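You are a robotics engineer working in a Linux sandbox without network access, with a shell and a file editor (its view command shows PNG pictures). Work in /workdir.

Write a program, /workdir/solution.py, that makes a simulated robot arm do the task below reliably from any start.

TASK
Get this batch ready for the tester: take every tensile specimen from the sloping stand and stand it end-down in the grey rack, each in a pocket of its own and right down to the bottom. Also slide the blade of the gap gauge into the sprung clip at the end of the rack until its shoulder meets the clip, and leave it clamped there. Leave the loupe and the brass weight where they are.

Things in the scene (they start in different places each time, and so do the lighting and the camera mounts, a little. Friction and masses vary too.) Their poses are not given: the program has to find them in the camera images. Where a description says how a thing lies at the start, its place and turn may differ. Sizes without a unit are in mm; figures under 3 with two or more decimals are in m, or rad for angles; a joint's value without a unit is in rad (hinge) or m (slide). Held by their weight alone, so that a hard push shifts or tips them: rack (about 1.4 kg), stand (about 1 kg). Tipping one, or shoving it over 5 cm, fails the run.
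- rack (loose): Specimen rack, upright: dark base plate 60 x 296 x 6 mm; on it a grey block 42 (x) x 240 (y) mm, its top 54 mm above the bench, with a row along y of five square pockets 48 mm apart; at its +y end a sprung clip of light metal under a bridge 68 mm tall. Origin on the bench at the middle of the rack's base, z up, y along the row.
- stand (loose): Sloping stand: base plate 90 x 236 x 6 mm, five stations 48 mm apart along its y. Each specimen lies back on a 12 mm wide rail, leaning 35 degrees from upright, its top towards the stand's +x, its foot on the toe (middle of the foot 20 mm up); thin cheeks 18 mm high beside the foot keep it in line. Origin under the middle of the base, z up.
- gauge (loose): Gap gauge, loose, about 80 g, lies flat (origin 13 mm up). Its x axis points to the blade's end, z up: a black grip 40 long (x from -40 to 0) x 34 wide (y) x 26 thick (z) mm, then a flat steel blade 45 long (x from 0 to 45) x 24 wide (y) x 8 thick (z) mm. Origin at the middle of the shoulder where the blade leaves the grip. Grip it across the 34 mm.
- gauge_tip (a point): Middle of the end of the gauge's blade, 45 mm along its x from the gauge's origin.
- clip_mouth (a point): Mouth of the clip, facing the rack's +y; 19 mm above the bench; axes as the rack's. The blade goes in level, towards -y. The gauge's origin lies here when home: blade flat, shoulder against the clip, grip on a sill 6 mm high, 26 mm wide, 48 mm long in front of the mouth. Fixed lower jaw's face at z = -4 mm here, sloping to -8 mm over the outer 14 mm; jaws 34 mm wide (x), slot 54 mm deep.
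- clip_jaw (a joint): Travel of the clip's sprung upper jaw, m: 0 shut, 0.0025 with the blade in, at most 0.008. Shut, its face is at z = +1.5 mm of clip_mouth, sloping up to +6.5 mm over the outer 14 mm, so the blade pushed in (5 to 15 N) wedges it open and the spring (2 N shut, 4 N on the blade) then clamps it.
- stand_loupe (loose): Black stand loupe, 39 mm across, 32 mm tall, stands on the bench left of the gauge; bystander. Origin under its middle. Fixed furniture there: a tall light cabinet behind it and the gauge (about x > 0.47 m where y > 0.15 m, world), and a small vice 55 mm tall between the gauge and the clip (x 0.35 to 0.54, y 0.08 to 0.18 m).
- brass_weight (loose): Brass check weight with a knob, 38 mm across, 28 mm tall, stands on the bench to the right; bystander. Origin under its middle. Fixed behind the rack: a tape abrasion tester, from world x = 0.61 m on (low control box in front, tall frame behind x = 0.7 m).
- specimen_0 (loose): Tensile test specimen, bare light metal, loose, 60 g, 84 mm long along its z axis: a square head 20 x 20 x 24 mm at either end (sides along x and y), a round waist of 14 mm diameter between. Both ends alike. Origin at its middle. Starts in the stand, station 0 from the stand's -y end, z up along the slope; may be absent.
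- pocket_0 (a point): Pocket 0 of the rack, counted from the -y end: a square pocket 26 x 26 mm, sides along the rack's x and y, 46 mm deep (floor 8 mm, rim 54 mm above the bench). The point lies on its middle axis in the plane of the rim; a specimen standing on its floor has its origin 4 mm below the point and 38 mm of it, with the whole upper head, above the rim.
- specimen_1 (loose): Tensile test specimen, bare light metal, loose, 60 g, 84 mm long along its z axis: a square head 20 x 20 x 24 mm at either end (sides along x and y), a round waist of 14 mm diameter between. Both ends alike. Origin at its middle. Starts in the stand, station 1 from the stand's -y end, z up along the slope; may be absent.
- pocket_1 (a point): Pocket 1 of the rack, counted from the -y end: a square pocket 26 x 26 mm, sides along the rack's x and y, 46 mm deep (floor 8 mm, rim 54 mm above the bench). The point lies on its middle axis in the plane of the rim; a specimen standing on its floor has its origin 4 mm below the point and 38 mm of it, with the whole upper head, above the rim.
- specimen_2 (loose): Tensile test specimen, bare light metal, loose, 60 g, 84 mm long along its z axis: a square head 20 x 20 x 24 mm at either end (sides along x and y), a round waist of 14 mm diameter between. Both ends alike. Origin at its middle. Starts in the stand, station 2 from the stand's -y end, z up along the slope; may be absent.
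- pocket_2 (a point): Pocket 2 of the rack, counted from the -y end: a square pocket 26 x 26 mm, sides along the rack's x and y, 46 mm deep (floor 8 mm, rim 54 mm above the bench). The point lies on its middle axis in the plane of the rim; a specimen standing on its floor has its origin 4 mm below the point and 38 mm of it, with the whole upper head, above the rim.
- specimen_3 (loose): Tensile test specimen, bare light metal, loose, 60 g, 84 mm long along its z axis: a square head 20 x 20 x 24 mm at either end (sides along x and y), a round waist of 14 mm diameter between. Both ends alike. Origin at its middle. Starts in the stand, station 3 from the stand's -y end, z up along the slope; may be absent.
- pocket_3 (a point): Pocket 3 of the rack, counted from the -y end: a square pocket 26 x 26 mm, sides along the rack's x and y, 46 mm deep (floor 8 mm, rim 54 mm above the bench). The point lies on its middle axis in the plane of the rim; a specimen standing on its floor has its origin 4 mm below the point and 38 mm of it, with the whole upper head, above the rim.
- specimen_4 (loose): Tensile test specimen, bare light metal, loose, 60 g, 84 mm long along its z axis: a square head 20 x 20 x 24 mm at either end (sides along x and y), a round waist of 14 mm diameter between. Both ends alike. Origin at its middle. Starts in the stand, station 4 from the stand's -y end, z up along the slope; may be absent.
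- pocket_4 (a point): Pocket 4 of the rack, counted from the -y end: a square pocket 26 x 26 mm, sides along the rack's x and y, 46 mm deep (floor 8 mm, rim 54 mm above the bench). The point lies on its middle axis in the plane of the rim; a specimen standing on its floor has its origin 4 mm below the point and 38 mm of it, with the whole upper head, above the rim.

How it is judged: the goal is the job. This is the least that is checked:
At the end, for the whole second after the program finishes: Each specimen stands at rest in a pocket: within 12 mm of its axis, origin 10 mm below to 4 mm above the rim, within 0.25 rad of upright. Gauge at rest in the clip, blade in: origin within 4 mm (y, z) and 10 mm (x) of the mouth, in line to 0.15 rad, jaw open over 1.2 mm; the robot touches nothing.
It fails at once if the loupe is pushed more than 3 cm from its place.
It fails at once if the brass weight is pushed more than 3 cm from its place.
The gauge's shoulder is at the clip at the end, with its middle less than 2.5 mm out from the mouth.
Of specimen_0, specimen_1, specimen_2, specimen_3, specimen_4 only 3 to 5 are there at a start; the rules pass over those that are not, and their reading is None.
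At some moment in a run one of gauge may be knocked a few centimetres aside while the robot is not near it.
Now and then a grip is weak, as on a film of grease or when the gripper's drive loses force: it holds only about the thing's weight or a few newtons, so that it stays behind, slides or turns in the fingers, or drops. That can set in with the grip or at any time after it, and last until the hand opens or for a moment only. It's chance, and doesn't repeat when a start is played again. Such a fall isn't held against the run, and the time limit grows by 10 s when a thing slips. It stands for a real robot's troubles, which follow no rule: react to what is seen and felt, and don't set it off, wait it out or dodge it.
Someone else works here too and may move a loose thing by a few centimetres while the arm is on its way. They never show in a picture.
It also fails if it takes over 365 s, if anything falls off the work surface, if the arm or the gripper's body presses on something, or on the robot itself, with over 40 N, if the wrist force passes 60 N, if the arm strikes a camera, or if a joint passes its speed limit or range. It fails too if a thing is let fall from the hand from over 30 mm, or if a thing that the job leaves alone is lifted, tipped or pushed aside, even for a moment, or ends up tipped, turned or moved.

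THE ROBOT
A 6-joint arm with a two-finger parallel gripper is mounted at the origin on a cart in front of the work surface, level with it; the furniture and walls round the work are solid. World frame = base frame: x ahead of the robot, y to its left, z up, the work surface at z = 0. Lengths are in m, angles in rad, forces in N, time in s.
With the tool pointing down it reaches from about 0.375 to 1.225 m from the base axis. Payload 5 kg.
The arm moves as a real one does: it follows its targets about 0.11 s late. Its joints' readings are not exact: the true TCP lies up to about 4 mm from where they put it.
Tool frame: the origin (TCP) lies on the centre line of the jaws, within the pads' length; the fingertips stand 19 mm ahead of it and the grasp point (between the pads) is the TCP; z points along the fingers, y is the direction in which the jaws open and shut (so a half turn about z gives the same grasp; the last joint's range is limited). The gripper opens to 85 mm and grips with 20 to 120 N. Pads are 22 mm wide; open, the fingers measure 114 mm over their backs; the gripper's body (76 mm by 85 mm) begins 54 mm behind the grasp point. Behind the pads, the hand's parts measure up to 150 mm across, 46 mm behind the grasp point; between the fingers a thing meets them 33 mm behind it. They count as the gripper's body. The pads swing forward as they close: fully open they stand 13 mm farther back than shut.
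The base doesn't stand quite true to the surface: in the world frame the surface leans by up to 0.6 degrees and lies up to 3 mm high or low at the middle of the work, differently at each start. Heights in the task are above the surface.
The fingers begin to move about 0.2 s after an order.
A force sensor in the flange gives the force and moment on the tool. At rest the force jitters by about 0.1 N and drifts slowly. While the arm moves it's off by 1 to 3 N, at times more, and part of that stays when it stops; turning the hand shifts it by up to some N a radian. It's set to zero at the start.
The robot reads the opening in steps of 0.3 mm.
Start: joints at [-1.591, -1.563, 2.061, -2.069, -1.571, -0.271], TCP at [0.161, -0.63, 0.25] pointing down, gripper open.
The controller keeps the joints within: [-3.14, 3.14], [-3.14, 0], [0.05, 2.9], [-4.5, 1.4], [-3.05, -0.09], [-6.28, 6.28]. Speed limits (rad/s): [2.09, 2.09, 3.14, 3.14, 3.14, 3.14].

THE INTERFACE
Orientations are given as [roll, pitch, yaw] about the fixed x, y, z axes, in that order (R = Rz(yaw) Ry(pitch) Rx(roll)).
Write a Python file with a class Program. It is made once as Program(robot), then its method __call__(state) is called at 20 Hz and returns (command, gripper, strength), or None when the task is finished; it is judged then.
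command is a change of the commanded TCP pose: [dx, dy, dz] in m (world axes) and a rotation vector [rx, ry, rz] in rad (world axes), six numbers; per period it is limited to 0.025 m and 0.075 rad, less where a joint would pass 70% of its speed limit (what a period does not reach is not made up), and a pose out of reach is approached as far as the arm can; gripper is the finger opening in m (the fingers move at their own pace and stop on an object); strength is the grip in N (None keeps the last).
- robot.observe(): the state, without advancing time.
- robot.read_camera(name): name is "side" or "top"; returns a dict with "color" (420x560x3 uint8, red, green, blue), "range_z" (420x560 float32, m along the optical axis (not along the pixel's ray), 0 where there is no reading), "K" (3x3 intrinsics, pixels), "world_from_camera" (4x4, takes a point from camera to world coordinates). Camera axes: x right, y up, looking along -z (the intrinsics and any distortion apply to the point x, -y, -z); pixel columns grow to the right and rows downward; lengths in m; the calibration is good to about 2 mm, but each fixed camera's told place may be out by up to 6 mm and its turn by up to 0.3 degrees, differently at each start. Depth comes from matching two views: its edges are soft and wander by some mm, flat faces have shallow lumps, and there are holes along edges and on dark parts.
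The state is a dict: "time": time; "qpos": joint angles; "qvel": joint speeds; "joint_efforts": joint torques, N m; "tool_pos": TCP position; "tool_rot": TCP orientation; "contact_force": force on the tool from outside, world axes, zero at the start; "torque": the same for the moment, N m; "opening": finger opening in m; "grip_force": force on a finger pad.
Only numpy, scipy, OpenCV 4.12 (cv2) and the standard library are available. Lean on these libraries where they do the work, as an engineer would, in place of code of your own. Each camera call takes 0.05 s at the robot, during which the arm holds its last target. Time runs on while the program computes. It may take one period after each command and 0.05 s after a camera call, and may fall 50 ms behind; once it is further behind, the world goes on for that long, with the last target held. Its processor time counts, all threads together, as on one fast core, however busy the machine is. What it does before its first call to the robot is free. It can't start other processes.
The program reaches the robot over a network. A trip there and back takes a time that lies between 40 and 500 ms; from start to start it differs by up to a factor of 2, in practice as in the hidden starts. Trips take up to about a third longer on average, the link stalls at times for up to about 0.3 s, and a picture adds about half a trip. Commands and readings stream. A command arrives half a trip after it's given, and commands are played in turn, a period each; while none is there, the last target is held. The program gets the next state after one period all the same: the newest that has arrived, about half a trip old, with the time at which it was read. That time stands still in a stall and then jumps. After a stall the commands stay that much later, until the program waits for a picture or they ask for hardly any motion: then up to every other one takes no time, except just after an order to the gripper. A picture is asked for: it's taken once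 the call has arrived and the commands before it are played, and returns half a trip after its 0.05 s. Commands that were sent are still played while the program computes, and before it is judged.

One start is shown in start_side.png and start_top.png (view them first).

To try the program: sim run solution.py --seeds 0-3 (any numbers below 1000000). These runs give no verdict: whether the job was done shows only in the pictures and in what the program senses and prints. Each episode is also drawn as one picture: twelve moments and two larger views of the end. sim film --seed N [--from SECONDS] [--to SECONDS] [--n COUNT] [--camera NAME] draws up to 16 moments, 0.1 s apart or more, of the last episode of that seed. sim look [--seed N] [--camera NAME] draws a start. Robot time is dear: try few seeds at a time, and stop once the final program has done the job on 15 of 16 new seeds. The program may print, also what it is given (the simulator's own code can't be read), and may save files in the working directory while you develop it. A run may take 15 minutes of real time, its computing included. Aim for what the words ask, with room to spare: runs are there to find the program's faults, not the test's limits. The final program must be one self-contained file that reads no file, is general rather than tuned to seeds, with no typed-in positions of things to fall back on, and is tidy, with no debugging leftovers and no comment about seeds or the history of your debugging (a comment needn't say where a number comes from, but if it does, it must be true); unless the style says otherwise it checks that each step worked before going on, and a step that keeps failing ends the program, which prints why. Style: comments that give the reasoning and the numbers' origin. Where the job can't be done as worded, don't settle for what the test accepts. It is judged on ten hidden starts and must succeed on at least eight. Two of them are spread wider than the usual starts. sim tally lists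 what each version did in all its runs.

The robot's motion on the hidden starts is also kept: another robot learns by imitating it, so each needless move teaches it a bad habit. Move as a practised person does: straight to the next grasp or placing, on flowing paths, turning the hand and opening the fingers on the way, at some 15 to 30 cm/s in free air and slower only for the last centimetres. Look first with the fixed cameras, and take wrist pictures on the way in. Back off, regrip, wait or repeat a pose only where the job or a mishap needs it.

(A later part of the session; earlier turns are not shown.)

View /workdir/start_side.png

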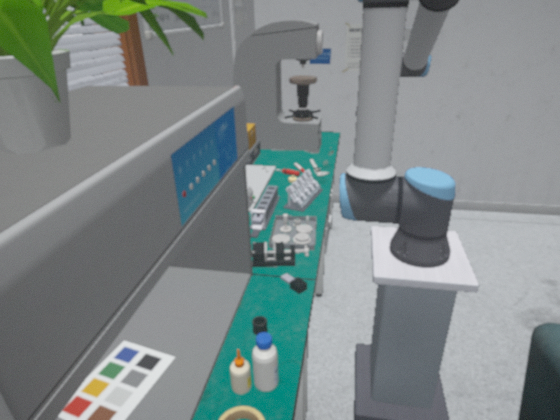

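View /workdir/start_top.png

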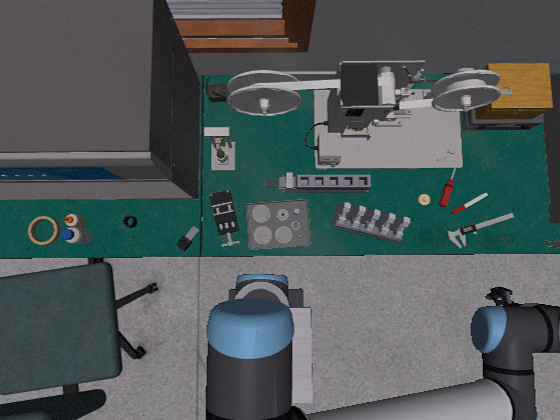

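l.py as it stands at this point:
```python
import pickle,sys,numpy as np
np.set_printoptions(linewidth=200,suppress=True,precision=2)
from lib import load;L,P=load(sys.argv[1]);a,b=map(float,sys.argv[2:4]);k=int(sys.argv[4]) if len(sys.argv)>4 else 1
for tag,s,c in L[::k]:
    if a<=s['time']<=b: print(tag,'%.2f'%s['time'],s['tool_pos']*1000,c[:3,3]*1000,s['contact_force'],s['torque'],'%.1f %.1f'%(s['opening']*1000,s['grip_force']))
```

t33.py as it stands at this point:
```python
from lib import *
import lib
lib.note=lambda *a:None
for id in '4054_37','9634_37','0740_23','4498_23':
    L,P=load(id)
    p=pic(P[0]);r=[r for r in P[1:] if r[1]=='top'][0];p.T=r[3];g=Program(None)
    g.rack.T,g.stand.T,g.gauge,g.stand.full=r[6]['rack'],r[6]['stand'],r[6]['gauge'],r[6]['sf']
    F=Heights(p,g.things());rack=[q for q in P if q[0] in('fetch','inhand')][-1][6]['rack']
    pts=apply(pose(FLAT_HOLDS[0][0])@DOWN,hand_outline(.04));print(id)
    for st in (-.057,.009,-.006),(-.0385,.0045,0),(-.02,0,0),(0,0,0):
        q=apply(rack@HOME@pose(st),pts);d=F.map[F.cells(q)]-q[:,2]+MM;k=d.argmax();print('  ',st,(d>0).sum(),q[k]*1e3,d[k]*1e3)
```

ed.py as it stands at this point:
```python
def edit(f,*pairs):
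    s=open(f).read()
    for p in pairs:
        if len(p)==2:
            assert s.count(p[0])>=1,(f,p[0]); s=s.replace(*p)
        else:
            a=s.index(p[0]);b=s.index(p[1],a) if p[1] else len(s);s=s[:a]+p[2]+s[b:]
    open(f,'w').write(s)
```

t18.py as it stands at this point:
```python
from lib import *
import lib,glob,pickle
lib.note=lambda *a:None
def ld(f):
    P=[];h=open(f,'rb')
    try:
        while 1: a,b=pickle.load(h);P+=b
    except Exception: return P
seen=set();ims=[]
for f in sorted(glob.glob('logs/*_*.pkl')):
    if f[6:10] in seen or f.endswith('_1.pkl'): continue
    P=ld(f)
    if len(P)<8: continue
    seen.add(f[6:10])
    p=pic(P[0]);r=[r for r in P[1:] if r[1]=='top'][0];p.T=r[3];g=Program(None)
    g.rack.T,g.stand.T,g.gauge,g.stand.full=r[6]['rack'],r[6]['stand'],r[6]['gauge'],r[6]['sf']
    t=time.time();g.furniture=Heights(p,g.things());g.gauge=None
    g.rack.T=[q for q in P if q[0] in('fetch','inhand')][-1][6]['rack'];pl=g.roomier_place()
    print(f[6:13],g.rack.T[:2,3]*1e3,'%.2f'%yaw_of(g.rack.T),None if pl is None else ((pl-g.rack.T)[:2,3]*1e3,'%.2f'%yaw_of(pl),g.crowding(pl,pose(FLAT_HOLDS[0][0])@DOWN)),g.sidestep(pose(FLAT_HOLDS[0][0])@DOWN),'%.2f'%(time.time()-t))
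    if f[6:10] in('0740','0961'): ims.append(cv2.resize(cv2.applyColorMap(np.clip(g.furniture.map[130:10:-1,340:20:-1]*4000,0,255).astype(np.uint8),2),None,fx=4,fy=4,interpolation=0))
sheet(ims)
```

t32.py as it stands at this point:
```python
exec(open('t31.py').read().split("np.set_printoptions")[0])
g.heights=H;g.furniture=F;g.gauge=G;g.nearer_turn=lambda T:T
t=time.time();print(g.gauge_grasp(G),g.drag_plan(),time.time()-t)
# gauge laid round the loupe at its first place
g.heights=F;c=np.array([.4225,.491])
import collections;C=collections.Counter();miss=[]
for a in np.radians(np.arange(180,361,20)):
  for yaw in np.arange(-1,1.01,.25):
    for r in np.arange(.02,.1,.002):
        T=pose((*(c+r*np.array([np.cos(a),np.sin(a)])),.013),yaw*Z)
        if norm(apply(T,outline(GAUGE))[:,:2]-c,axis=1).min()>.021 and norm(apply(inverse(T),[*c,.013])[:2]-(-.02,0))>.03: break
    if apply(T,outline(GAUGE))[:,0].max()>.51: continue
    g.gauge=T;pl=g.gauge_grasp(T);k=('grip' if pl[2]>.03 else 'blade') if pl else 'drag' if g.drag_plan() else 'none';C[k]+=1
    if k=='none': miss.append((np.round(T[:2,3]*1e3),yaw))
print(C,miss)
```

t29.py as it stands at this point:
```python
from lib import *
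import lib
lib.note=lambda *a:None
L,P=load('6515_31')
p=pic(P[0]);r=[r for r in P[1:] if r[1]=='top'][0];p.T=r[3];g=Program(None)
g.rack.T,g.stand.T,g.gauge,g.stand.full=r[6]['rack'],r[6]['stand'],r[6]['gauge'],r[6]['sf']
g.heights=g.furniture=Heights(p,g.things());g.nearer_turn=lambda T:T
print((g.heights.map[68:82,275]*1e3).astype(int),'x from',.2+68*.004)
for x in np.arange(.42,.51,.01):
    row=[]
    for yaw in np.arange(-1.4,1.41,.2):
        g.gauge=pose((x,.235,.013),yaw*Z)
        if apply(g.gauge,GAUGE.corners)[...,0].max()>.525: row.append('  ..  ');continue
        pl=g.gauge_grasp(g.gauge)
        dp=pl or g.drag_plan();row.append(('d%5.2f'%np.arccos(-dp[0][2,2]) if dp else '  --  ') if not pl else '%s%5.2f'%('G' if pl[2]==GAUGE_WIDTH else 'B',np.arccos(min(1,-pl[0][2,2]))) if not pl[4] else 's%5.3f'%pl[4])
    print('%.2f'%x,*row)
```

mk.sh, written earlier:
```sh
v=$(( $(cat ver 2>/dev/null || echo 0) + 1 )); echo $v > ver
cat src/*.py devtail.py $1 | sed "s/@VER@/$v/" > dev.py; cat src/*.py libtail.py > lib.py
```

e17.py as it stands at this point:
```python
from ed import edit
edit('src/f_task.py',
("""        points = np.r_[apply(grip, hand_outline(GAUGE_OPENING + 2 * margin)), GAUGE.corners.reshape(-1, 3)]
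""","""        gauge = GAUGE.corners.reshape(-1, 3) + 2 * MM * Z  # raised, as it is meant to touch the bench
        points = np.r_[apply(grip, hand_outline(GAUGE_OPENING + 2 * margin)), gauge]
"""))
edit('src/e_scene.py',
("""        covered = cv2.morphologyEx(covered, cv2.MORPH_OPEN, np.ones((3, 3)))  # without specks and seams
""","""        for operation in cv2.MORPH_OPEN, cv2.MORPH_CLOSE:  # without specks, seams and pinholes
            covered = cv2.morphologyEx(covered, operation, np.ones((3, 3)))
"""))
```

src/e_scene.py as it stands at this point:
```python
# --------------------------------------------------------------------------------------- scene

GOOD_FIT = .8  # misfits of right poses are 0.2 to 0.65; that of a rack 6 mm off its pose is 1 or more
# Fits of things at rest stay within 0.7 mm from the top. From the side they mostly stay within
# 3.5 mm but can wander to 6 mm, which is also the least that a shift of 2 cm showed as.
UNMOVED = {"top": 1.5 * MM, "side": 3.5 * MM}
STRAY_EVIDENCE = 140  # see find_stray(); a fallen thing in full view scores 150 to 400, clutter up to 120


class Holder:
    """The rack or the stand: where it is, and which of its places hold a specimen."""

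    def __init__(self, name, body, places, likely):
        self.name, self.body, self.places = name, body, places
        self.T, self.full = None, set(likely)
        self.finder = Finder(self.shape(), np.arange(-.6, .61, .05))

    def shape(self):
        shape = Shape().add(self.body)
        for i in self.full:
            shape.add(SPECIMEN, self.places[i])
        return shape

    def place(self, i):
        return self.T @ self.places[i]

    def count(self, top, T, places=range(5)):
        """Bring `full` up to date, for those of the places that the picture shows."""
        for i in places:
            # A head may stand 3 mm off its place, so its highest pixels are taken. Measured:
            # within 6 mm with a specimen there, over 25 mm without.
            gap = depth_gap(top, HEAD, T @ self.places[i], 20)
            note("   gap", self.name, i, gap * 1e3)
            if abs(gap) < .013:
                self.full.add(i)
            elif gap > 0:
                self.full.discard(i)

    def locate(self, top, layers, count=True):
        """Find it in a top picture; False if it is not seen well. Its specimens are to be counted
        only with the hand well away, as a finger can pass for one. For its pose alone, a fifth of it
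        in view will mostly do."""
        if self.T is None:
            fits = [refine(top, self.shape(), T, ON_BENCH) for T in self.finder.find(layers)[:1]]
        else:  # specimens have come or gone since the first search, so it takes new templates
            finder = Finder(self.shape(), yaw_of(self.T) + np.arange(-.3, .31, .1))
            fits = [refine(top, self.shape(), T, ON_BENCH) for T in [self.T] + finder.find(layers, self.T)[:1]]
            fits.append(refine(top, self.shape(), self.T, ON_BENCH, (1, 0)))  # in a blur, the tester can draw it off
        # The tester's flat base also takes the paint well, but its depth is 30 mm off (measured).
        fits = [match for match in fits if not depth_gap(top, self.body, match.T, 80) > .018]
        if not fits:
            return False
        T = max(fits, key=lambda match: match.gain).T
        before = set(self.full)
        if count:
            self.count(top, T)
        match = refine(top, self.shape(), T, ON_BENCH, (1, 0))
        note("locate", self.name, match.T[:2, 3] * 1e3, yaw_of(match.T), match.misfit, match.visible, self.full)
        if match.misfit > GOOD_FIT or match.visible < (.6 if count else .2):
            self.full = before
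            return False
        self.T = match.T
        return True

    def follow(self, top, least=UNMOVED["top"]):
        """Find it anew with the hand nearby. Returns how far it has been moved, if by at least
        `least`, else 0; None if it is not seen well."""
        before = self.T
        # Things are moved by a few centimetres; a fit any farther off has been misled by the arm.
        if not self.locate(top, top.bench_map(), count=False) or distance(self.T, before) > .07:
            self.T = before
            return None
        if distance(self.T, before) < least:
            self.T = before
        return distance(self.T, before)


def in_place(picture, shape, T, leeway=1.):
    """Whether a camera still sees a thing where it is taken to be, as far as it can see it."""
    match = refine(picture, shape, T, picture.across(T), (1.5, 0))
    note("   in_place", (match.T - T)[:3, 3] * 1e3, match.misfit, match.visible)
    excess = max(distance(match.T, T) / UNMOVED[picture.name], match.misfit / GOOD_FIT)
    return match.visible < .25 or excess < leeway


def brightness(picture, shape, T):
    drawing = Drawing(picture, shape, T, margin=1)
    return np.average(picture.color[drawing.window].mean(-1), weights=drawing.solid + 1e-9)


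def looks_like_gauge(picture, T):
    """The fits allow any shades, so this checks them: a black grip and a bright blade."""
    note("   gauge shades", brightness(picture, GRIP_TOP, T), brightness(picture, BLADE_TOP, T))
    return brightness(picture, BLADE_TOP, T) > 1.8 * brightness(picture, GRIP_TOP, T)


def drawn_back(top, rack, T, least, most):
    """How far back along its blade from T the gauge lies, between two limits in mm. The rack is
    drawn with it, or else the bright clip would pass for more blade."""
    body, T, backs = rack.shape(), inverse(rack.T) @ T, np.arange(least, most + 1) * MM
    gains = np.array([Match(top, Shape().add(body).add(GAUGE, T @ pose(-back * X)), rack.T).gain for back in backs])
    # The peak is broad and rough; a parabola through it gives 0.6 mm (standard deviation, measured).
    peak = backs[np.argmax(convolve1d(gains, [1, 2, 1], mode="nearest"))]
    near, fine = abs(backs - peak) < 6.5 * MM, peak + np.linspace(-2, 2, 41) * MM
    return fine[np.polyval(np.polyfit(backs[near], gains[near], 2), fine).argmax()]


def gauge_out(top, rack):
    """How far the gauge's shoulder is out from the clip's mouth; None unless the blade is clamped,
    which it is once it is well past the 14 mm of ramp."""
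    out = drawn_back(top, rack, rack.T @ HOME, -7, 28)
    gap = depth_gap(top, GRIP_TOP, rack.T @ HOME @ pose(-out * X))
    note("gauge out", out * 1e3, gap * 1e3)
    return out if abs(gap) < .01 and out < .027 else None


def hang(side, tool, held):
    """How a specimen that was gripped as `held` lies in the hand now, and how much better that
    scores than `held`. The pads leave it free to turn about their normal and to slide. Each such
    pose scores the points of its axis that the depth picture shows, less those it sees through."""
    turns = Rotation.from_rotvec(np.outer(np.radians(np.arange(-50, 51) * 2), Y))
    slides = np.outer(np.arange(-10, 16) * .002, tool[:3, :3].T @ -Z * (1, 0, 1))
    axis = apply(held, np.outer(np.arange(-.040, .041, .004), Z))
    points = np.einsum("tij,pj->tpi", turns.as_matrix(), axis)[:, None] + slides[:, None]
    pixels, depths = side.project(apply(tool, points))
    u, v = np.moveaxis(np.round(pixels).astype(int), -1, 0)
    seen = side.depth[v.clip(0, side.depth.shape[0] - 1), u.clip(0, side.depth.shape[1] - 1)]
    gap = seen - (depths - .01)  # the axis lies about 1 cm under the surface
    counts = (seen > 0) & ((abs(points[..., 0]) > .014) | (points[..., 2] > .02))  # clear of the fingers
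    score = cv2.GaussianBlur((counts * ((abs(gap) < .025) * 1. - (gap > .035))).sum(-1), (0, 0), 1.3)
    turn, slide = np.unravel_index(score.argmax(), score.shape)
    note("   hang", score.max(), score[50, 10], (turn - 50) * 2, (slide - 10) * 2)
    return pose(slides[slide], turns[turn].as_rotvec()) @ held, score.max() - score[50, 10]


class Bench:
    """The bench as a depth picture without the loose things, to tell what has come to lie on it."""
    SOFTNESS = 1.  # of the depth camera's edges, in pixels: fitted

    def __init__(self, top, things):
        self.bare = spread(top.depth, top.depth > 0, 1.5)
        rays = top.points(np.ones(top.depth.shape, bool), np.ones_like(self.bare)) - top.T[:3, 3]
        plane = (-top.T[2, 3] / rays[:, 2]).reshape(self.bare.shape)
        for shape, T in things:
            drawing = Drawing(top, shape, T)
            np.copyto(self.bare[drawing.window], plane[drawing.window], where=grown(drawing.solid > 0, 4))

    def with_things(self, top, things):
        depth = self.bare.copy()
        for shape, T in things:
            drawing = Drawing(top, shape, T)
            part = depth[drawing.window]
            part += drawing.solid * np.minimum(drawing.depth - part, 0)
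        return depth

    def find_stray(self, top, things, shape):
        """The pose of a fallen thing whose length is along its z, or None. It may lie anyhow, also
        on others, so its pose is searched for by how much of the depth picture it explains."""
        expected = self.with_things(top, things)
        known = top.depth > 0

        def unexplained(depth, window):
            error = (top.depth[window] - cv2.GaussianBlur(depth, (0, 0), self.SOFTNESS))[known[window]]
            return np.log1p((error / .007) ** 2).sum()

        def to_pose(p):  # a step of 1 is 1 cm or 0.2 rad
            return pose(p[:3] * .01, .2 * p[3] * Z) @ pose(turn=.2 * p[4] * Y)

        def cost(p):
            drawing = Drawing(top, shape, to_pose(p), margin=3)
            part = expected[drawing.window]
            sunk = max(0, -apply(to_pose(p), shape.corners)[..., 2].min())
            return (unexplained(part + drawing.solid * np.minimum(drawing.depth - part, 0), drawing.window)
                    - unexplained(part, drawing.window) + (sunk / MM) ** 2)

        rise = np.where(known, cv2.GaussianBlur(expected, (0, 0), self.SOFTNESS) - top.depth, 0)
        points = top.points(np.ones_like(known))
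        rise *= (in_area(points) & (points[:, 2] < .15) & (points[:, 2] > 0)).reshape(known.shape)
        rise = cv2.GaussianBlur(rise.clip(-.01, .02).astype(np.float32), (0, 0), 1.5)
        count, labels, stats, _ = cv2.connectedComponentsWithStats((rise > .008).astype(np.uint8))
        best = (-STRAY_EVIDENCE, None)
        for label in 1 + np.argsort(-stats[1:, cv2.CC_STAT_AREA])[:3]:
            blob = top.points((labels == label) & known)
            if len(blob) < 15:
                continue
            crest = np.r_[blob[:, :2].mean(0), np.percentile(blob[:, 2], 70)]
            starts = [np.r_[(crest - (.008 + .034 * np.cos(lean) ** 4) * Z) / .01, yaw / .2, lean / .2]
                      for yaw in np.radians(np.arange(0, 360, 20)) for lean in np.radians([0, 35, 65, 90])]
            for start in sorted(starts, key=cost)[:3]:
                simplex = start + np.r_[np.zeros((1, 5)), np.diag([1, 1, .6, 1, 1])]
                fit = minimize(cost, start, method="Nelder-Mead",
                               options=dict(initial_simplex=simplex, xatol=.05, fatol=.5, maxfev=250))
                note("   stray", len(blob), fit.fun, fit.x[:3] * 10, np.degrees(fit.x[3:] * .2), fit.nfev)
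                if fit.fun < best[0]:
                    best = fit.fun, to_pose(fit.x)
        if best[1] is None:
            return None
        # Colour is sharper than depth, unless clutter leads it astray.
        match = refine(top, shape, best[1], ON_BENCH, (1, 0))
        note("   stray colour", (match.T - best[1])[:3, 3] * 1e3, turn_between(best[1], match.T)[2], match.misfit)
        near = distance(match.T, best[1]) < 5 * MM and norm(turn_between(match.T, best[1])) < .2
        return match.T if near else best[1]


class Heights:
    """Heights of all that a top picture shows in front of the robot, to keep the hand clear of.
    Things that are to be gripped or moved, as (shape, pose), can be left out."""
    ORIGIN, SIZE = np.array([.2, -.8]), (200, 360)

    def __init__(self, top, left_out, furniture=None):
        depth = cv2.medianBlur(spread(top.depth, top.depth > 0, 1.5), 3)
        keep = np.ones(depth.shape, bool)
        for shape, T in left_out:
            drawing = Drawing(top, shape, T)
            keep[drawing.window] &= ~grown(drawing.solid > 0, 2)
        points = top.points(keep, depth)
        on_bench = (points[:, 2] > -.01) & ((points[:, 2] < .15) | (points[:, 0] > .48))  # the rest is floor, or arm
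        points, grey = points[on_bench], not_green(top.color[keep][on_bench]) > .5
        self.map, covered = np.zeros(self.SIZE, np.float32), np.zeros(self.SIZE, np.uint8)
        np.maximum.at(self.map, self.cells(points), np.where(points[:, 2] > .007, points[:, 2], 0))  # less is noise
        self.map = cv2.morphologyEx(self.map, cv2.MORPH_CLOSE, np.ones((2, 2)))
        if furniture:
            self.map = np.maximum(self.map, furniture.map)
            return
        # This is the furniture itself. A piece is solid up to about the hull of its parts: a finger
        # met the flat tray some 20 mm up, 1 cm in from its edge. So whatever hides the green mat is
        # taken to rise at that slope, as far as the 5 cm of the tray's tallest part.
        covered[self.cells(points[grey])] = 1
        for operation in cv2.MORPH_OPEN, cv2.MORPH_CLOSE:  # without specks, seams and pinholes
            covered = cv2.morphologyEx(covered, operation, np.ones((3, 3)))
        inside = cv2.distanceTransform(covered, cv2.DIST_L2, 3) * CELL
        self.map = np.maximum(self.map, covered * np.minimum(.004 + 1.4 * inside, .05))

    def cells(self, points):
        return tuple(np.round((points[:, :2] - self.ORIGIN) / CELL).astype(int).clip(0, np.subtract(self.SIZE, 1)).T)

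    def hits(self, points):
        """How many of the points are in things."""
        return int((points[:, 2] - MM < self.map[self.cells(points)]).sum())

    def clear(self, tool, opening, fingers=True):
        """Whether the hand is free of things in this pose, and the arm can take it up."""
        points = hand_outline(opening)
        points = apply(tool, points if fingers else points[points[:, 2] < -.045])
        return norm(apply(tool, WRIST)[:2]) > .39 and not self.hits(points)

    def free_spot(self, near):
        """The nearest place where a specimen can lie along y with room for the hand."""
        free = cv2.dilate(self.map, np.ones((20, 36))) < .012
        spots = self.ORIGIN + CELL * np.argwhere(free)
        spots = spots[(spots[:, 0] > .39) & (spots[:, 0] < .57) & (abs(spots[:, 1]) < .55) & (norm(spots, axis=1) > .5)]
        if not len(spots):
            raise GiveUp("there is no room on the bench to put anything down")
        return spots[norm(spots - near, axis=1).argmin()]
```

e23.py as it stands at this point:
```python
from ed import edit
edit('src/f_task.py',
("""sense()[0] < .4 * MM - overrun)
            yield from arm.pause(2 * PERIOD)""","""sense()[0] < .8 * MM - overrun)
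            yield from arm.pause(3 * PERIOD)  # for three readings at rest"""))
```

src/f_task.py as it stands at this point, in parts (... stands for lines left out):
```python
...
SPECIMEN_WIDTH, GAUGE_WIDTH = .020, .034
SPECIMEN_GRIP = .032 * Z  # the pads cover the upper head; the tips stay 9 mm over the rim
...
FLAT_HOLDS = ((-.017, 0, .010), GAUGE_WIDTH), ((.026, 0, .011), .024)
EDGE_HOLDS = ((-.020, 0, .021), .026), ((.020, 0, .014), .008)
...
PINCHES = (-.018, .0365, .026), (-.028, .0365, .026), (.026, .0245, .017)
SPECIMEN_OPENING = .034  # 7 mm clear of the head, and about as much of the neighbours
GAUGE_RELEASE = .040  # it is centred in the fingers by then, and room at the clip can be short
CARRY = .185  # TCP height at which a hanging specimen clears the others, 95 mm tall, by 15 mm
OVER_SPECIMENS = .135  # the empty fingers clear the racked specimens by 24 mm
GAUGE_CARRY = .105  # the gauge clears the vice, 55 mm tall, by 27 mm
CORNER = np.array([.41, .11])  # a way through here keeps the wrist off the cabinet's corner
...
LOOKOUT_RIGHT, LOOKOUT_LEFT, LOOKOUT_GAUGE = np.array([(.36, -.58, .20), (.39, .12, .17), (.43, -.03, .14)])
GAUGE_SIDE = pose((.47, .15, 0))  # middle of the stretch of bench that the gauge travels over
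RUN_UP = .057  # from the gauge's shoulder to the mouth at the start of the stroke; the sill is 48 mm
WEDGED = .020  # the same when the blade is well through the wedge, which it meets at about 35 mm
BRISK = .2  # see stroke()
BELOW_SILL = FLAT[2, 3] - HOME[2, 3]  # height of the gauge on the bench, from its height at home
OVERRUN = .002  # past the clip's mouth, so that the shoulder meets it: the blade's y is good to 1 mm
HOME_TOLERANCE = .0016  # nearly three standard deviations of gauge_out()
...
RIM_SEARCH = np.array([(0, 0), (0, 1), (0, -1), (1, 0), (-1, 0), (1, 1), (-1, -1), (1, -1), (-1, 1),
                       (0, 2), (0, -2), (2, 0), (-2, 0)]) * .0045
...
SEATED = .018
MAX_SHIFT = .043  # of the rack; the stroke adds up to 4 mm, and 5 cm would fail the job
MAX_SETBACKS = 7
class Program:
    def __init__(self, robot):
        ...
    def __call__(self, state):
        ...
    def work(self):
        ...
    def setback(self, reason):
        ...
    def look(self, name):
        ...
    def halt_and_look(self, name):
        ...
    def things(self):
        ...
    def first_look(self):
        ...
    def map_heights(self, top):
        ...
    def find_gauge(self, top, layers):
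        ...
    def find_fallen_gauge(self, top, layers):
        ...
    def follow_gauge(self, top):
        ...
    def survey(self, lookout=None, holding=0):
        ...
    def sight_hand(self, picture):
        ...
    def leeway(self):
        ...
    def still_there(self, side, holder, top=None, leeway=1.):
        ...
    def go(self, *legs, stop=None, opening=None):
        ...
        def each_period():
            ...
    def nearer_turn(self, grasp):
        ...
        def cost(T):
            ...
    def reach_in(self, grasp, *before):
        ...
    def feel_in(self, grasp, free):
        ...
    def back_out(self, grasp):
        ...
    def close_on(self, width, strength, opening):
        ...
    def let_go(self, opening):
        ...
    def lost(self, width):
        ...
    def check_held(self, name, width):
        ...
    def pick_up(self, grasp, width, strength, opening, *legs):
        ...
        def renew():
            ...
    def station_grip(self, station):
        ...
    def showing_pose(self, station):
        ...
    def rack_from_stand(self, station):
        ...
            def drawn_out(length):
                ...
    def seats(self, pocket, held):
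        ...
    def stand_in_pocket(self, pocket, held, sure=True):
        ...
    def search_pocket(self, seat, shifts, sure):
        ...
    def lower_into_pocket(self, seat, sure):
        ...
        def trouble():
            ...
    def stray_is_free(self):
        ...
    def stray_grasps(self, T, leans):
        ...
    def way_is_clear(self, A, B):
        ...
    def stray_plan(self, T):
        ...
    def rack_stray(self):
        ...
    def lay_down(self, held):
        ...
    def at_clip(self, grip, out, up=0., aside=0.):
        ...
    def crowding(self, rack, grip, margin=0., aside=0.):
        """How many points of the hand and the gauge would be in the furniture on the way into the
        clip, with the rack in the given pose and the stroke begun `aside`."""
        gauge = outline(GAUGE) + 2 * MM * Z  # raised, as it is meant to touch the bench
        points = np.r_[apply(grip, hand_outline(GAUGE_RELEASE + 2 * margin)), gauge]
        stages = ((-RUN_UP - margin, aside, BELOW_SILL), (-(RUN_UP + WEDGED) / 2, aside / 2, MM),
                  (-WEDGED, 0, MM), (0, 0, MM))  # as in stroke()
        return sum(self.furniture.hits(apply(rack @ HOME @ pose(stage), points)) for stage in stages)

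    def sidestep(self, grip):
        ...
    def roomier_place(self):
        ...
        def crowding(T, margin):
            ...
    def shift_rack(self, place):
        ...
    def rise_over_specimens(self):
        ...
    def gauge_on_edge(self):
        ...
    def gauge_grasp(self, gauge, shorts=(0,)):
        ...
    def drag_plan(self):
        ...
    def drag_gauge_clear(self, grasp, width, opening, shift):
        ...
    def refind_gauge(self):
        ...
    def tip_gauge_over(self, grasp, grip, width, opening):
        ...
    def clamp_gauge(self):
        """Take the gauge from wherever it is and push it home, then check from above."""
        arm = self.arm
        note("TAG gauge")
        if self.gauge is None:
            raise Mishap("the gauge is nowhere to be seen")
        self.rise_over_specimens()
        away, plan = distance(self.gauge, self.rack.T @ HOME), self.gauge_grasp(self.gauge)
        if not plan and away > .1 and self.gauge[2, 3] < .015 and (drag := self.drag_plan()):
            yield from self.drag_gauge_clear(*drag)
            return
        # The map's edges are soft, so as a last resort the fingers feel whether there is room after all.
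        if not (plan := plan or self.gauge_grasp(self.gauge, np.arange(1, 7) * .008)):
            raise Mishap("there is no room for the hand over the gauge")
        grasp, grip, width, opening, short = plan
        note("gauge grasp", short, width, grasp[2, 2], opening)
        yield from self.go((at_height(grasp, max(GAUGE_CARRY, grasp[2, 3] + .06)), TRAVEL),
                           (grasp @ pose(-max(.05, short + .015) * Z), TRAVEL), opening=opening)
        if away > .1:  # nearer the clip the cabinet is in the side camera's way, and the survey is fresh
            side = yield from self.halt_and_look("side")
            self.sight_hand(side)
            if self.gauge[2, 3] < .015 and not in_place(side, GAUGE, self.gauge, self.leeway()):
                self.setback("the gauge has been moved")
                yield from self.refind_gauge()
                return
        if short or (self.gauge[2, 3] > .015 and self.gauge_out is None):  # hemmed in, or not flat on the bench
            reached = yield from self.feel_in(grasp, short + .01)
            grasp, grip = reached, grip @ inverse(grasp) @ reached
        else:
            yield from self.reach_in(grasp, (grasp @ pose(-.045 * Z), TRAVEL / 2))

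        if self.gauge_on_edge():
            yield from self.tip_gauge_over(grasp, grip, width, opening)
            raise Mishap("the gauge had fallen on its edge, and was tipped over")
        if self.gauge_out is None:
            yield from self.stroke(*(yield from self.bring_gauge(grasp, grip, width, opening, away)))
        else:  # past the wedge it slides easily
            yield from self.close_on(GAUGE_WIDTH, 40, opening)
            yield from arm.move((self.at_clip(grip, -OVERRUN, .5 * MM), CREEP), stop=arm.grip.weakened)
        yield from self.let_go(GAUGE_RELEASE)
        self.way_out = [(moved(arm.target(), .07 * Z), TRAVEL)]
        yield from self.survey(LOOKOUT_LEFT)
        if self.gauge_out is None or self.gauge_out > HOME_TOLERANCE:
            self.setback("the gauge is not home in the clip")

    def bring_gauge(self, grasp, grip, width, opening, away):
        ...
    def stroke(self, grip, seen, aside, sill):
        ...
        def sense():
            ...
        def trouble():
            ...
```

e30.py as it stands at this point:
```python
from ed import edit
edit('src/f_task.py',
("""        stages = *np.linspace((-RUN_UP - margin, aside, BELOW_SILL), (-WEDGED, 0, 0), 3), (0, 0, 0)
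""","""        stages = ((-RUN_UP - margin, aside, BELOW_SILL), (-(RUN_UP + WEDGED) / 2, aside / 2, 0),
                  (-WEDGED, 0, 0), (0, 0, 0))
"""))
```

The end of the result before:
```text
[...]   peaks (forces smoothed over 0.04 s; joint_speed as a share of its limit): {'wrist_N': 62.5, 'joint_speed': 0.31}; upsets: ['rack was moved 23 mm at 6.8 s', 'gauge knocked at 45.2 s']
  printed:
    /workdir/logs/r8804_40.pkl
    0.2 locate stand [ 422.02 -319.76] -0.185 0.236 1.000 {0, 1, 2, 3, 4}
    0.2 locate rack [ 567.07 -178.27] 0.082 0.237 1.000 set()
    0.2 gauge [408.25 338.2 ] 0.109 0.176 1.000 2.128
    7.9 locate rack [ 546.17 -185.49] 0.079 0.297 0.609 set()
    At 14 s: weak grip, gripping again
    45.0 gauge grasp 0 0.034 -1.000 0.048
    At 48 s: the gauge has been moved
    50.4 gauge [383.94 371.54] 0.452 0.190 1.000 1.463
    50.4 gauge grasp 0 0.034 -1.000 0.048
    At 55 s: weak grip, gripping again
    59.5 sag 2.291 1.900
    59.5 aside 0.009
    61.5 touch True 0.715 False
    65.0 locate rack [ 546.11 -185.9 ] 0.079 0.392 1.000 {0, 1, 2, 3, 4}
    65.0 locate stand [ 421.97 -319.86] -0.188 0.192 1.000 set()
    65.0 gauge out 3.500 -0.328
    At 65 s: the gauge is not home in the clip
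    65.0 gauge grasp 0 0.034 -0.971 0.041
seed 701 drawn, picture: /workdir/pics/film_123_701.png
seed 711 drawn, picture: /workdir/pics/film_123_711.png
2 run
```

```bash
cd /workdir && export OMP_NUM_THREADS=1 && python3 l.py 8804_40 61.4 63.6 1;python3 l.py 8804_40 66.8 69 1; cat >> t33.py <<'E'
np.set_printoptions(linewidth=250)
print('rows x .54 down; cols y .08 down');print((F.map[85:70:-1,220:190:-1]*1e3).astype(int))
E
sed -i "s/for id in .*/for id in ['8804_40']:/" t33.py; python3 t33.py
```

```text
ingauge 61.44 [532.9  42.5  24.7] [533.   42.5  23.5] [0.2 1.6 0. ] [ 0.  0. -0.] 33.2 40.4
ingauge 61.49 [533.   42.5  24.6] [533.   42.5  24.6] [-2.7  2.1 11.2] [ 0.2  1.  -0. ] 33.2 41.7
touch 61.53 [533.2  42.4  24.6] [533.   42.5  24.7] [-3.7  2.4 16. ] [ 0.3  1.4 -0. ] 33.2 42.4
touch 61.59 [533.4  42.4  24.5] [533.   42.5  24.9] [-5.2  2.4 22.1] [ 0.5  1.9 -0. ] 33.2 43.1
touch 61.63 [533.6  42.4  24.5] [533.   42.5  25.5] [-6.   2.7 24.4] [ 0.5  2.1 -0. ] 33.2 43.4
touch 61.69 [533.7  42.3  24.5] [533.   42.5  26.4] [-6.7  2.8 26.7] [ 0.6  2.3 -0. ] 33.2 43.7
touch 61.75 [533.8  42.3  24.5] [533.   42.4  27.7] [-5.2  2.8 23.1] [ 0.5  1.8 -0. ] 33.2 43.3
touch 61.79 [533.7  42.4  24.7] [532.9  41.9  29. ] [1.3 0.6 3.6] [-0.  -0.3 -0. ] 33.2 40.8
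touch 61.84 [533.3  42.4  24.7] [532.6  40.   30.2] [0.6 1.1 0.7] [-0. -0. -0.] 33.2 40.5
touch 61.89 [533.1  42.5  24.8] [531.9  36.   31.1] [ 0.1  0.9 -0.4] [ 0.  0. -0.] 33.2 40.3
touch 61.94 [532.9  42.5  25. ] [530.9  29.6  31.6] [ 0.1  0.4 -0.6] [ 0.  0. -0.] 33.2 40.3
touch 61.99 [532.9  42.5  25.6] [529.7  21.8  31.8] [-0.1  0.6 -0.6] [ 0.  0. -0.] 33.2 40.3
touch 62.03 [532.9  42.5  26.3] [528.5  14.1  31.8] [ 0.1  1.4 -0.3] [ 0.  0. -0.] 33.2 40.3
touch 62.09 [532.8  42.3  27.5] [527.7   7.8  31.8] [ 0.4  1.3 -0.2] [ 0.1  0.  -0. ] 33.2 40.4
touch 62.14 [532.7  41.4  28.7] [527.3   3.5  31.8] [ 0.4  1.9 -0.7] [ 0.1 -0.  -0. ] 33.2 40.3
touch 62.20 [532.3  38.9  30. ] [527.3   0.6  31.7] [ 1.6  2.1 -0.5] [ 0.2 -0.  -0. ] 33.2 40.3
touch 62.25 [531.7  34.8  30.8] [527.4  -1.6  31.7] [-0.6  2.2  0.3] [ 0.2  0.  -0. ] 33.2 40.4
touch 62.29 [530.9  30.   31.3] [527.5  -3.5  31.6] [-0.4  3.5 -0.6] [ 0.1  0.  -0. ] 33.2 40.4
touch 62.34 [530.   23.2  31.6] [527.7  -5.5  31.6] [-0.6  3.  -2.9] [ 0.5 -0.  -0. ] 33.2 40.1
touch 62.39 [528.8  16.5  31.6] [527.9  -7.4  31.5] [-0.1  3.3 -5.5] [ 0.9  0.1 -0. ] 33.2 40.1
touch 62.43 [527.9  11.5  31.5] [528.   -9.4  31.5] [ 0.1  2.  -6. ] [ 0.3  0.1 -0. ] 33.2 40.3
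touch 62.50 [527.3   5.2  31.4] [528.2 -11.3  31.5] [ 0.6  2.8 -5.3] [ 0.4  0.1 -0. ] 33.2 40.2
touch 62.54 [527.1   2.4  31.4] [528.3 -13.2  31.4] [ 1.7  4.8 -4.8] [ 1.1 -0.4 -0.1] 33.2 42.3
touch 62.59 [527.2  -0.3  31.5] [528.3 -13.2  31.4] [ 2.1  4.9 -4.4] [ 1.4 -0.6 -0.1] 33.2 43.1
touch 62.64 [527.4  -2.5  31.5] [528.3 -13.2  31.4] [ 3.1  6.3 -4.8] [ 1.5 -0.7 -0.1] 33.2 43.4
touch 62.69 [527.5  -4.6  31.4] [528.3 -13.2  31.4] [ 2.9  6.6 -4.5] [ 1.6 -0.7 -0.1] 33.2 43.6
touch 62.74 [527.7  -6.6  31.4] [528.3 -13.2  31.4] [ 2.5  6.1 -3. ] [ 1.6 -0.7 -0.1] 33.2 43.6
touch 62.79 [527.9  -8.5  31.4] [528.3 -13.2  31.4] [ 3.   6.2 -3.5] [ 1.6 -0.7 -0.1] 33.2 43.7
touch 62.83 [528.  -10.1  31.3] [528.3 -13.2  31.4] [ 3.2  5.7 -4. ] [ 1.5 -0.7 -0.1] 33.2 43.7
touch 62.89 [528.1 -11.7  31.3] [528.3 -13.2  31.4] [ 3.2  5.1 -4. ] [ 1.4 -0.7 -0.1] 33.2 43.5
touch 62.94 [528.2 -12.4  31.3] [528.3 -13.2  31.4] [ 3.3  5.4 -3.8] [ 1.5 -0.7 -0.1] 33.2 43.6
touch 62.99 [528.2 -12.7  31.3] [528.3 -13.2  31.4] [ 3.4  5.5 -3.8] [ 1.5 -0.8 -0.1] 33.2 43.7
touch 63.04 [528.7 -12.8  31.5] [528.3 -13.2  31.9] [26.6  6.9 -9.7] [ 1.5 -7.9 -0.1] 37.5 10.7
touch 63.08 [529.7 -13.1  32. ] [528.3 -13.2  34. ] [17.5  4.8 -5.4] [ 1.3 -5.1 -0.1] 39.7 6.8
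touch 63.14 [529.8 -13.2  32.2] [528.3 -13.2  38.9] [16.9  5.7 -5.8] [ 1.5 -5.  -0.1] 39.7 7.0
touch 63.20 [529.8 -13.2  32.2] [528.3 -13.2  47. ] [17.4  5.9 -5.9] [ 1.5 -5.  -0.1] 39.7 7.0
touch 63.24 [529.8 -13.2  32.2] [528.3 -13.2  57.9] [17.6  6.1 -6.2] [ 1.5 -5.  -0.1] 39.7 7.0
touch 63.29 [529.8 -13.2  32.2] [528.  -13.   70.2] [17.3  5.6 -6.1] [ 1.5 -5.1 -0.1] 39.7 7.0
touch 63.34 [529.7 -13.2  32.3] [527.  -12.1  82.2] [17.4  3.5 -6.4] [ 1.  -5.  -0.1] 39.7 6.9
touch 63.39 [529.5 -13.3  33.1] [524.4  -9.7  92.7] [ 2.7 -0.   5.6] [-0.3 -0.4  0. ] 40.0 2.3
touch 63.45 [528.4 -13.2  35.5] [519.6  -5.3 101.1] [ 0.6  0.7 -1.4] [ 0.   0.1 -0. ] 40.0 0.0
touch 63.49 [528.1 -13.1  39.4] [512.8   1.  107.6] [ 0.5 -0.1 -2.2] [-0.  0. -0.] 40.0 0.0
touch 63.52 [528.  -13.1  43.9] [504.6   8.7 112.7] [-0.5  0.1 -2.2] [ 0.  0. -0.] 40.0 0.0
touch 63.59 [528.  -13.1  56.3] [495.8  16.9 117.2] [ 0.6  0.5 -0.9] [-0. -0. -0.] 40.0 0.0
gauge 66.85 [524.6  -1.1  92.4] [527.2  -1.8  63.8] [-0.5  1.  -1.7] [ 0.4 -0.1  0. ] 41.1 0.0
gauge 66.88 [525.4  -0.9  89.3] [527.3  -2.9  59.4] [ 0.6  0.3 -0.4] [ 0.5 -0.   0. ] 41.1 0.0
gauge 66.93 [526.3   0.2  83.5] [527.4  -4.   55. ] [-0.1  1.1 -1.4] [ 0.6  0.  -0. ] 41.1 0.0
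gauge 66.99 [526.5   1.   80.3] [527.5  -5.   50.7] [-0.8  1.4 -0.5] [ 0.5  0.1 -0. ] 41.1 0.0
gauge 67.04 [526.6   1.4  79. ] [527.6  -6.1  46.3] [0.  0.9 0.1] [ 0.5  0.1 -0. ] 41.1 0.0
gauge 67.08 [526.7   1.5  78.4] [527.7  -7.1  42. ] [0.2 1.4 0.2] [ 0.5  0.1 -0. ] 41.1 0.0
gauge 67.14 [526.9   1.3  77.1] [527.8  -8.1  37.9] [1.2 1.1 0.6] [ 0.5  0.1 -0. ] 41.1 0.0
gauge 67.18 [527.    0.9  75.6] [527.8  -9.   34.4] [0.4 1.5 0.3] [ 0.5  0.1 -0. ] 41.1 0.0
gauge 67.24 [527.2   0.2  72.4] [527.9  -9.6  31.9] [-0.3  0.7  0.9] [ 0.5  0.1 -0. ] 41.1 0.0
gauge 67.29 [527.3  -0.7  68.8] [527.9  -9.9  30.5] [0.3 1.7 0.9] [ 0.5  0.1 -0. ] 41.1 0.0
gauge 67.34 [527.3  -1.6  64.8] [527.9 -10.   29.9] [-0.2  1.8  1.3] [ 0.5  0.1 -0. ] 41.1 0.0
gauge 67.39 [527.4  -2.7  60.5] [527.9 -10.1  29.8] [-0.2  1.4  0.2] [ 0.5  0.1 -0. ] 41.1 0.0
gauge 67.43 [527.4  -3.5  56.9] [527.9 -10.1  29.8] [ 0.4  1.4 -0.8] [ 0.5  0.1 -0. ] 41.1 0.0
gauge 67.49 [527.5  -4.8  51.8] [527.9 -10.1  29.8] [ 0.1  1.5 -0.4] [ 0.5  0.1 -0. ] 41.1 0.0
gauge 67.54 [527.6  -5.8  47.4] [527.9 -10.1  29.8] [ 0.4  1.1 -0.4] [ 0.5  0.  -0. ] 41.1 0.0
gauge 67.59 [527.7  -6.8  43.1] [527.9 -10.1  29.8] [-0.1  1.1  0.3] [ 0.5  0.1 -0. ] 41.1 0.0
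gauge 67.64 [527.7  -7.8  39.2] [527.9 -10.1  29.8] [0.4 0.4 0. ] [ 0.5  0.1 -0. ] 41.1 0.0
gauge 67.70 [527.7  -8.7  35.2] [527.9 -10.1  29.8] [ 1.4  0.6 -0.8] [ 0.5  0.1 -0. ] 41.1 0.0
gauge 67.74 [527.8  -9.2  33.2] [527.9 -10.1  29.8] [-0.6  4.2 11.3] [ 0.6  0.8 -0.2] 41.1 6.2
8804_40
   (-0.057, 0.009, -0.006) 0 [564.1  57.7   6. ] -4.999999999999995
   (-0.0385, 0.0045, 0) 0 [561.1  38.9  12. ] -10.999999999999996
   (-0.02, 0, 0) 0 [504.   -6.3  12. ] -1.6519996002316513
   (0, 0, 0) 0 [504.3 -11.2  12. ] -1.6519996002316513
rows x .54 down; cols y .08 down
[[ 0  0  0  0  0  0  0  0  0  0  0  0  0  0  0  0  0  0  0  0  0  0  0  0  0  0  0  0  0  0]
 [ 0  0  0  0  0  0  0  0  0  0  0  0  0  0  0  0  0  0  0  0  0  0  0  0  0  0  0  0  0  0]
 [ 0  0  0  0  0  0  0  0  0  0  0  0  0  0  0  0  0  0  0  0  0  0  0  0  0  0  0  0  0  0]
 [ 0  0  0  0  0  0  0  0  0  0  0  0  0  0  0  0  0  0  0  0  0  0  0  0  0  0  0  0  0  0]
 [ 0  0  0  0  0  0  0  0  0  0  0  0  0  0  0  0  0  0  0  0  0  0  0  0  0  0  0  0  0  0]
 [ 0  0  0  0  0  0  0  0  0  0  0  0  0  0  0  0  0  0  0  0  0  0  0  0  0  0  0  0  0  0]
 [ 0  0  0  0  0  0  0  0  0  0  0  0  0  0  0  0  0  0  0  0  0  0  0  0  0  0  0  0  0  0]
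 [ 0  0  0  0  0  0  0  0  0  0  0  0  0  0  0  0  0  0  0  0  0  0  0  0  0  0  0  0  7  7]
 [ 0  0  0  0  0  0  0  0  0  0  0  0  0  0  0  0  0  0  0  0  0  0  0  0  0  0  7  8  8  8]
 [ 0  0  0  0  0  0  0  0  0  0  0  0  0  0  0  0  0  0  0  0  0  0  9  9  9  9  9  9  9  9]
 [ 0  0  0  0  0  0  0  9  9  9  9  9  9  9  9  9  9  9  9  9  9  9 11 14 14 14 14 14 14 14]
 [ 0  0  0  0  0  0  0  9 14 14 14 14 14 14 14 14 14 14 14 14 14 14 17 19 20 20 20 20 20 20]
 [ 0  0  0  0  0  0  0  9 14 20 20 20 20 20 20 20 20 20 20 20 20 20 22 24 25 25 25 25 25 25]
 [ 0  0  0  0  0  0  0  9 14 20 25 25 25 25 25 25 25 25 25 25 25 25 27 30 30 30 30 30 30 30]
 [ 0  0  0  0  0  0  9 11 17 22 27 30 30 30 30 30 30 30 30 30 30 30 33 35 36 36 36 36 36 36]]
```

```bash
cd /workdir && export OMP_NUM_THREADS=1 && cat > e32.py <<'E'
from ed import edit
edit('src/e_scene.py',
("""        # This is the furniture itself.""","        covered[self.cells",
"""        # This is the furniture itself. Depth smooths thin parts away: the tray shows as 10 mm tall, but
        # fingers met its edge as a wall, 15 to 20 mm up. So whatever hides the green mat is taken
        # to rise by that much at once, and then steeply as far as the 5 cm of the tray's tallest part.
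"""),
("np.minimum(.004 + 1.4 * inside, .05)","np.minimum(.02 + inside, .05)"))
edit('src/f_task.py',
("""        if short or (self.gauge[2, 3] > .015 and self.gauge_out is None):  # hemmed in, or not flat on the bench
            reached = yield from self.feel_in(grasp, short + .01)
""","""        tight = not self.furniture.clear(grasp, opening + .008)  # the hand's place is good to about 3 mm
        if short or tight or (self.gauge[2, 3] > .015 and self.gauge_out is None):  # hemmed in, or not lying flat
            reached = yield from self.feel_in(grasp, max(short + .01, .03 * tight))
"""),
("""        stages = ((-RUN_UP - margin, aside, BELOW_SILL), (-(RUN_UP + WEDGED) / 2, aside / 2, MM),
                  (-WEDGED, 0, MM), (0, 0, MM))  # as in stroke()
""","""        stages = ((-RUN_UP - margin, aside, BELOW_SILL), (-(RUN_UP + WEDGED) / 2, aside / 2, 0),
                  (-WEDGED, 0, 0), (0, 0, 0))
"""))
E
python3 e32.py; sh mk.sh;  python3 t18.py; python3 t32.py; python3 t29.py; python3 l.py 4054_40 37.6 39 2
```

```text
0436_10 [ 574.9 -220.5] 0.06 None 0.0 0.06
0740_23 [ 536.  -335.5] 0.04 (array([  9.4, -11.9]), '-0.02', 0) 0.009000000000000001 0.15
0961_20 [ 550.6 -117.2] 0.01 (array([  6.9, -24.1]), '-0.04', 0) 0.009000000000000001 0.15
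1461_33 [ 541.5 -254.6] 0.06 None 0.009000000000000001 0.04
1738_30 [ 534.7 -286.4] -0.03 None 0.0 0.04
1757_28 [ 542.5 -264.9] 0.00 None 0.0 0.04
1797_28 [ 569.5 -334.9] 0.04 None 0.0 0.04
2580_18 [ 547.4 -186.8] -0.02 None 0.0 0.04
3105_25 [547.9 -98.1] 0.01 (array([ 13.5, -39.5]), '-0.08', 0) 0.009000000000000001 0.16
3413_8. [ 554.  -164.6] 0.06 None 0.0 0.04
3597_18 [ 560.6 -311.1] -0.01 None 0.0 0.04
4054_37 [ 543.  -284.6] 0.02 (array([4.4, 0. ]), '-0.01', 0) 0.009000000000000001 0.16
4195_5. [ 561.1 -272.2] -0.06 None 0.0 0.04
4498_23 [ 525.4 -355.2] 0.04 (array([ 13.9, -15.1]), '-0.05', 0) 0.009000000000000001 0.16
4791_7. [ 544.8 -260.9] -0.04 None 0.0 0.04
5061_9. [ 571.  -201.6] -0.07 None 0.0 0.04
5548_8. [ 560.6 -220.9] 0.06 None 0.0 0.04
5816_3. [ 560.3 -184.3] 0.05 None 0.0 0.04
6515_31 [ 554.8 -319.1] 0.01 None 0.0 0.04
6934_5. [ 549.1 -242.6] 0.04 (array([ 4.6, -2.9]), '0.01', 0) 0.009000000000000001 0.15
7717_5. [ 551.6 -230.4] -0.05 None 0.0 0.04
8079_5. [ 549.2 -178.3] -0.06 None 0.0 0.04
8563_3. [ 555.9 -229.9] -0.02 None 0.0 0.04
8804_40 [ 546.2 -185.5] 0.08 (array([6.6, 0.4]), '0.03', 0) 0.009000000000000001 0.16
9228_10 [ 556.7 -156.9] -0.07 None 0.0 0.04
9305_3. [ 563.7 -315.4] -0.07 None 0.0 0.04
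9634_37 [ 519.  -326.3] -0.06 (array([ 6.6, -0.5]), '-0.10', 0) 0.009000000000000001 0.16
9745_9. [ 556.1 -240.2] -0.02 None 0.0 0.04
9831_3. [ 551.3 -300.5] -0.04 None 0.0 0.04
None (array([[ 0.9,  0.3,  0.2,  0.5],
       [ 0.3, -0.9, -0. ,  0.5],
       [ 0.2,  0.1, -1. ,  0. ],
       [ 0. ,  0. ,  0. ,  1. ]]), 0.0245, 0.04, array([ 0. , -0.1,  0. ])) 0.039037466049194336
Counter({'grip': 32, 'drag': 16, 'none': 13, 'blade': 11}) [(array([429., 452.]), np.float64(0.75)), (array([450., 444.]), np.float64(-0.25)), (array([442., 458.]), np.float64(0.5)), (array([442., 458.]), np.float64(0.75)), (array([442., 458.]), np.float64(1.0)), (array([459., 460.]), np.float64(0.25)), (array([455., 464.]), np.float64(0.5)), (array([452., 467.]), np.float64(0.75)), (array([452., 467.]), np.float64(1.0)), (array([462., 477.]), np.float64(0.75)), (array([460., 477.]), np.float64(1.0)), (array([468., 491.]), np.float64(-1.0)), (array([468., 491.]), np.float64(1.0))]
[  0   0   0   0   0   0  23 514 533 543 558 559 560 559] x from 0.47200000000000003
0.42 G 0.00 G 0.00 G 0.00 G 0.00 G 0.00 G 0.00 G 0.00 G 0.00 G 0.00 G 0.00 G 0.00 G 0.00 G 0.00 G 0.00 G 0.00
0.43 G 0.00 G 0.00 G 0.00 G 0.00 G 0.00 G 0.00 G 0.00 G 0.00 G 0.00 G 0.00 G 0.00 G 0.00 G 0.00 G 0.00 G 0.00
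0.44 d 0.10 G 0.24 G 0.00 G 0.00 G 0.00 G 0.00 G 0.00 G 0.00 G 0.00 G 0.00 G 0.00 G 0.00 G 0.00 G 0.00 G 0.12
0.45 d 0.20 d 0.20 G 0.24 G 0.00 G 0.00 G 0.00 G 0.00 G 0.00 G 0.00 G 0.00 G 0.00 G 0.00 G 0.12 G 0.12 G 0.24
0.46 d 0.30 d 0.30 d 0.20 G 0.24 G 0.12 G 0.12 G 0.12 G 0.12 G 0.12 G 0.12 G 0.12 G 0.24 d 0.10 d 0.10 d 0.10
0.47   --   d 0.30 d 0.30 d 0.20 d 0.10 G 0.24 G 0.12 G 0.12 G 0.12 G 0.12 G 0.12 d 0.10 d 0.20 d 0.30   --  
0.48   --     --   d 0.40 d 0.30 d 0.30   ..     ..   G 0.12   ..     ..   G 0.24 d 0.30 d 0.40   --     --  
0.49   --     --     --     ..     ..     ..     ..     ..     ..     ..     ..     ..     --     --     --  
0.50   --     ..     ..     ..     ..     ..     ..     ..     ..     ..     ..     ..     ..     ..     --  
0.51   ..     ..     ..     ..     ..     ..     ..     ..     ..     ..     ..     ..     ..     ..     ..  
touch 37.62 [549.3 -64.2  26.6] [ 542.4 -107.    28.4] [ 0.4  0.6 -0.9] [ 0.2 -0.   0. ] 33.2 39.8
touch 37.70 [547.5 -72.9  27.7] [ 542.5 -110.9   28.4] [ 0.4 -0.7 -0.2] [ 0.1 -0.   0. ] 33.2 39.8
touch 37.81 [544.2 -87.1  28.1] [ 542.5 -114.7   28.3] [ 0.8  5.6 -5.3] [ 1.3 -0.2  0. ] 33.2 40.1
touch 37.92 [542.5 -97.5  28.1] [ 542.6 -117.6   28.3] [-0.6 -0.4 -5.3] [ 0.4 -0.   0. ] 33.2 40.1
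touch 38.01 [ 542.1 -102.6   28.1] [ 542.6 -118.6   28.3] [ 0.1  0.7 -4.9] [ 0.4 -0.  -0. ] 33.2 40.2
touch 38.12 [ 542.  -107.2   28.1] [ 542.6 -118.6   28.2] [ 0.2  1.  -5.1] [ 0.4 -0.  -0. ] 33.2 40.2
touch 38.20 [ 542.1 -110.4   28. ] [ 542.6 -118.6   28.2] [-0.   1.  -5.9] [ 0.4 -0.   0. ] 33.2 40.2
touch 38.31 [ 542.2 -114.4   28. ] [ 542.6 -118.6   28.2] [ 0.4  0.5 -5.5] [ 0.4 -0.   0. ] 33.2 40.2
touch 38.42 [ 542.2 -117.2   27.9] [ 542.6 -118.6   28.2] [ 0.   0.5 -4.8] [ 0.4 -0.  -0. ] 33.2 40.2
touch 38.52 [ 542.2 -118.1   27.9] [ 542.6 -118.6   28.2] [ 0.3  1.7 -4.9] [ 0.7 -0.1  0. ] 33.2 40.2
touch 38.62 [ 542.2 -118.2   27.9] [ 542.6 -118.6   28.2] [-0.5 -0.1 -0.6] [ 0.   0.1 -0. ] 34.5 0.0
touch 38.72 [ 542.6 -118.6   28.2] [ 542.6 -118.6   30.8] [-0.2  0.2  0.5] [ 0. -0. -0.] 40.0 0.0
touch 38.82 [ 542.6 -118.6   28.2] [ 542.7 -118.5   43.8] [ 0.4 -0.5 -0.2] [ 0. -0.  0.] 40.0 0.0
touch 38.92 [ 542.6 -118.6   28.2] [ 542.7 -118.    67. ] [0.1 0.1 0. ] [ 0.  0. -0.] 40.0 0.0
```

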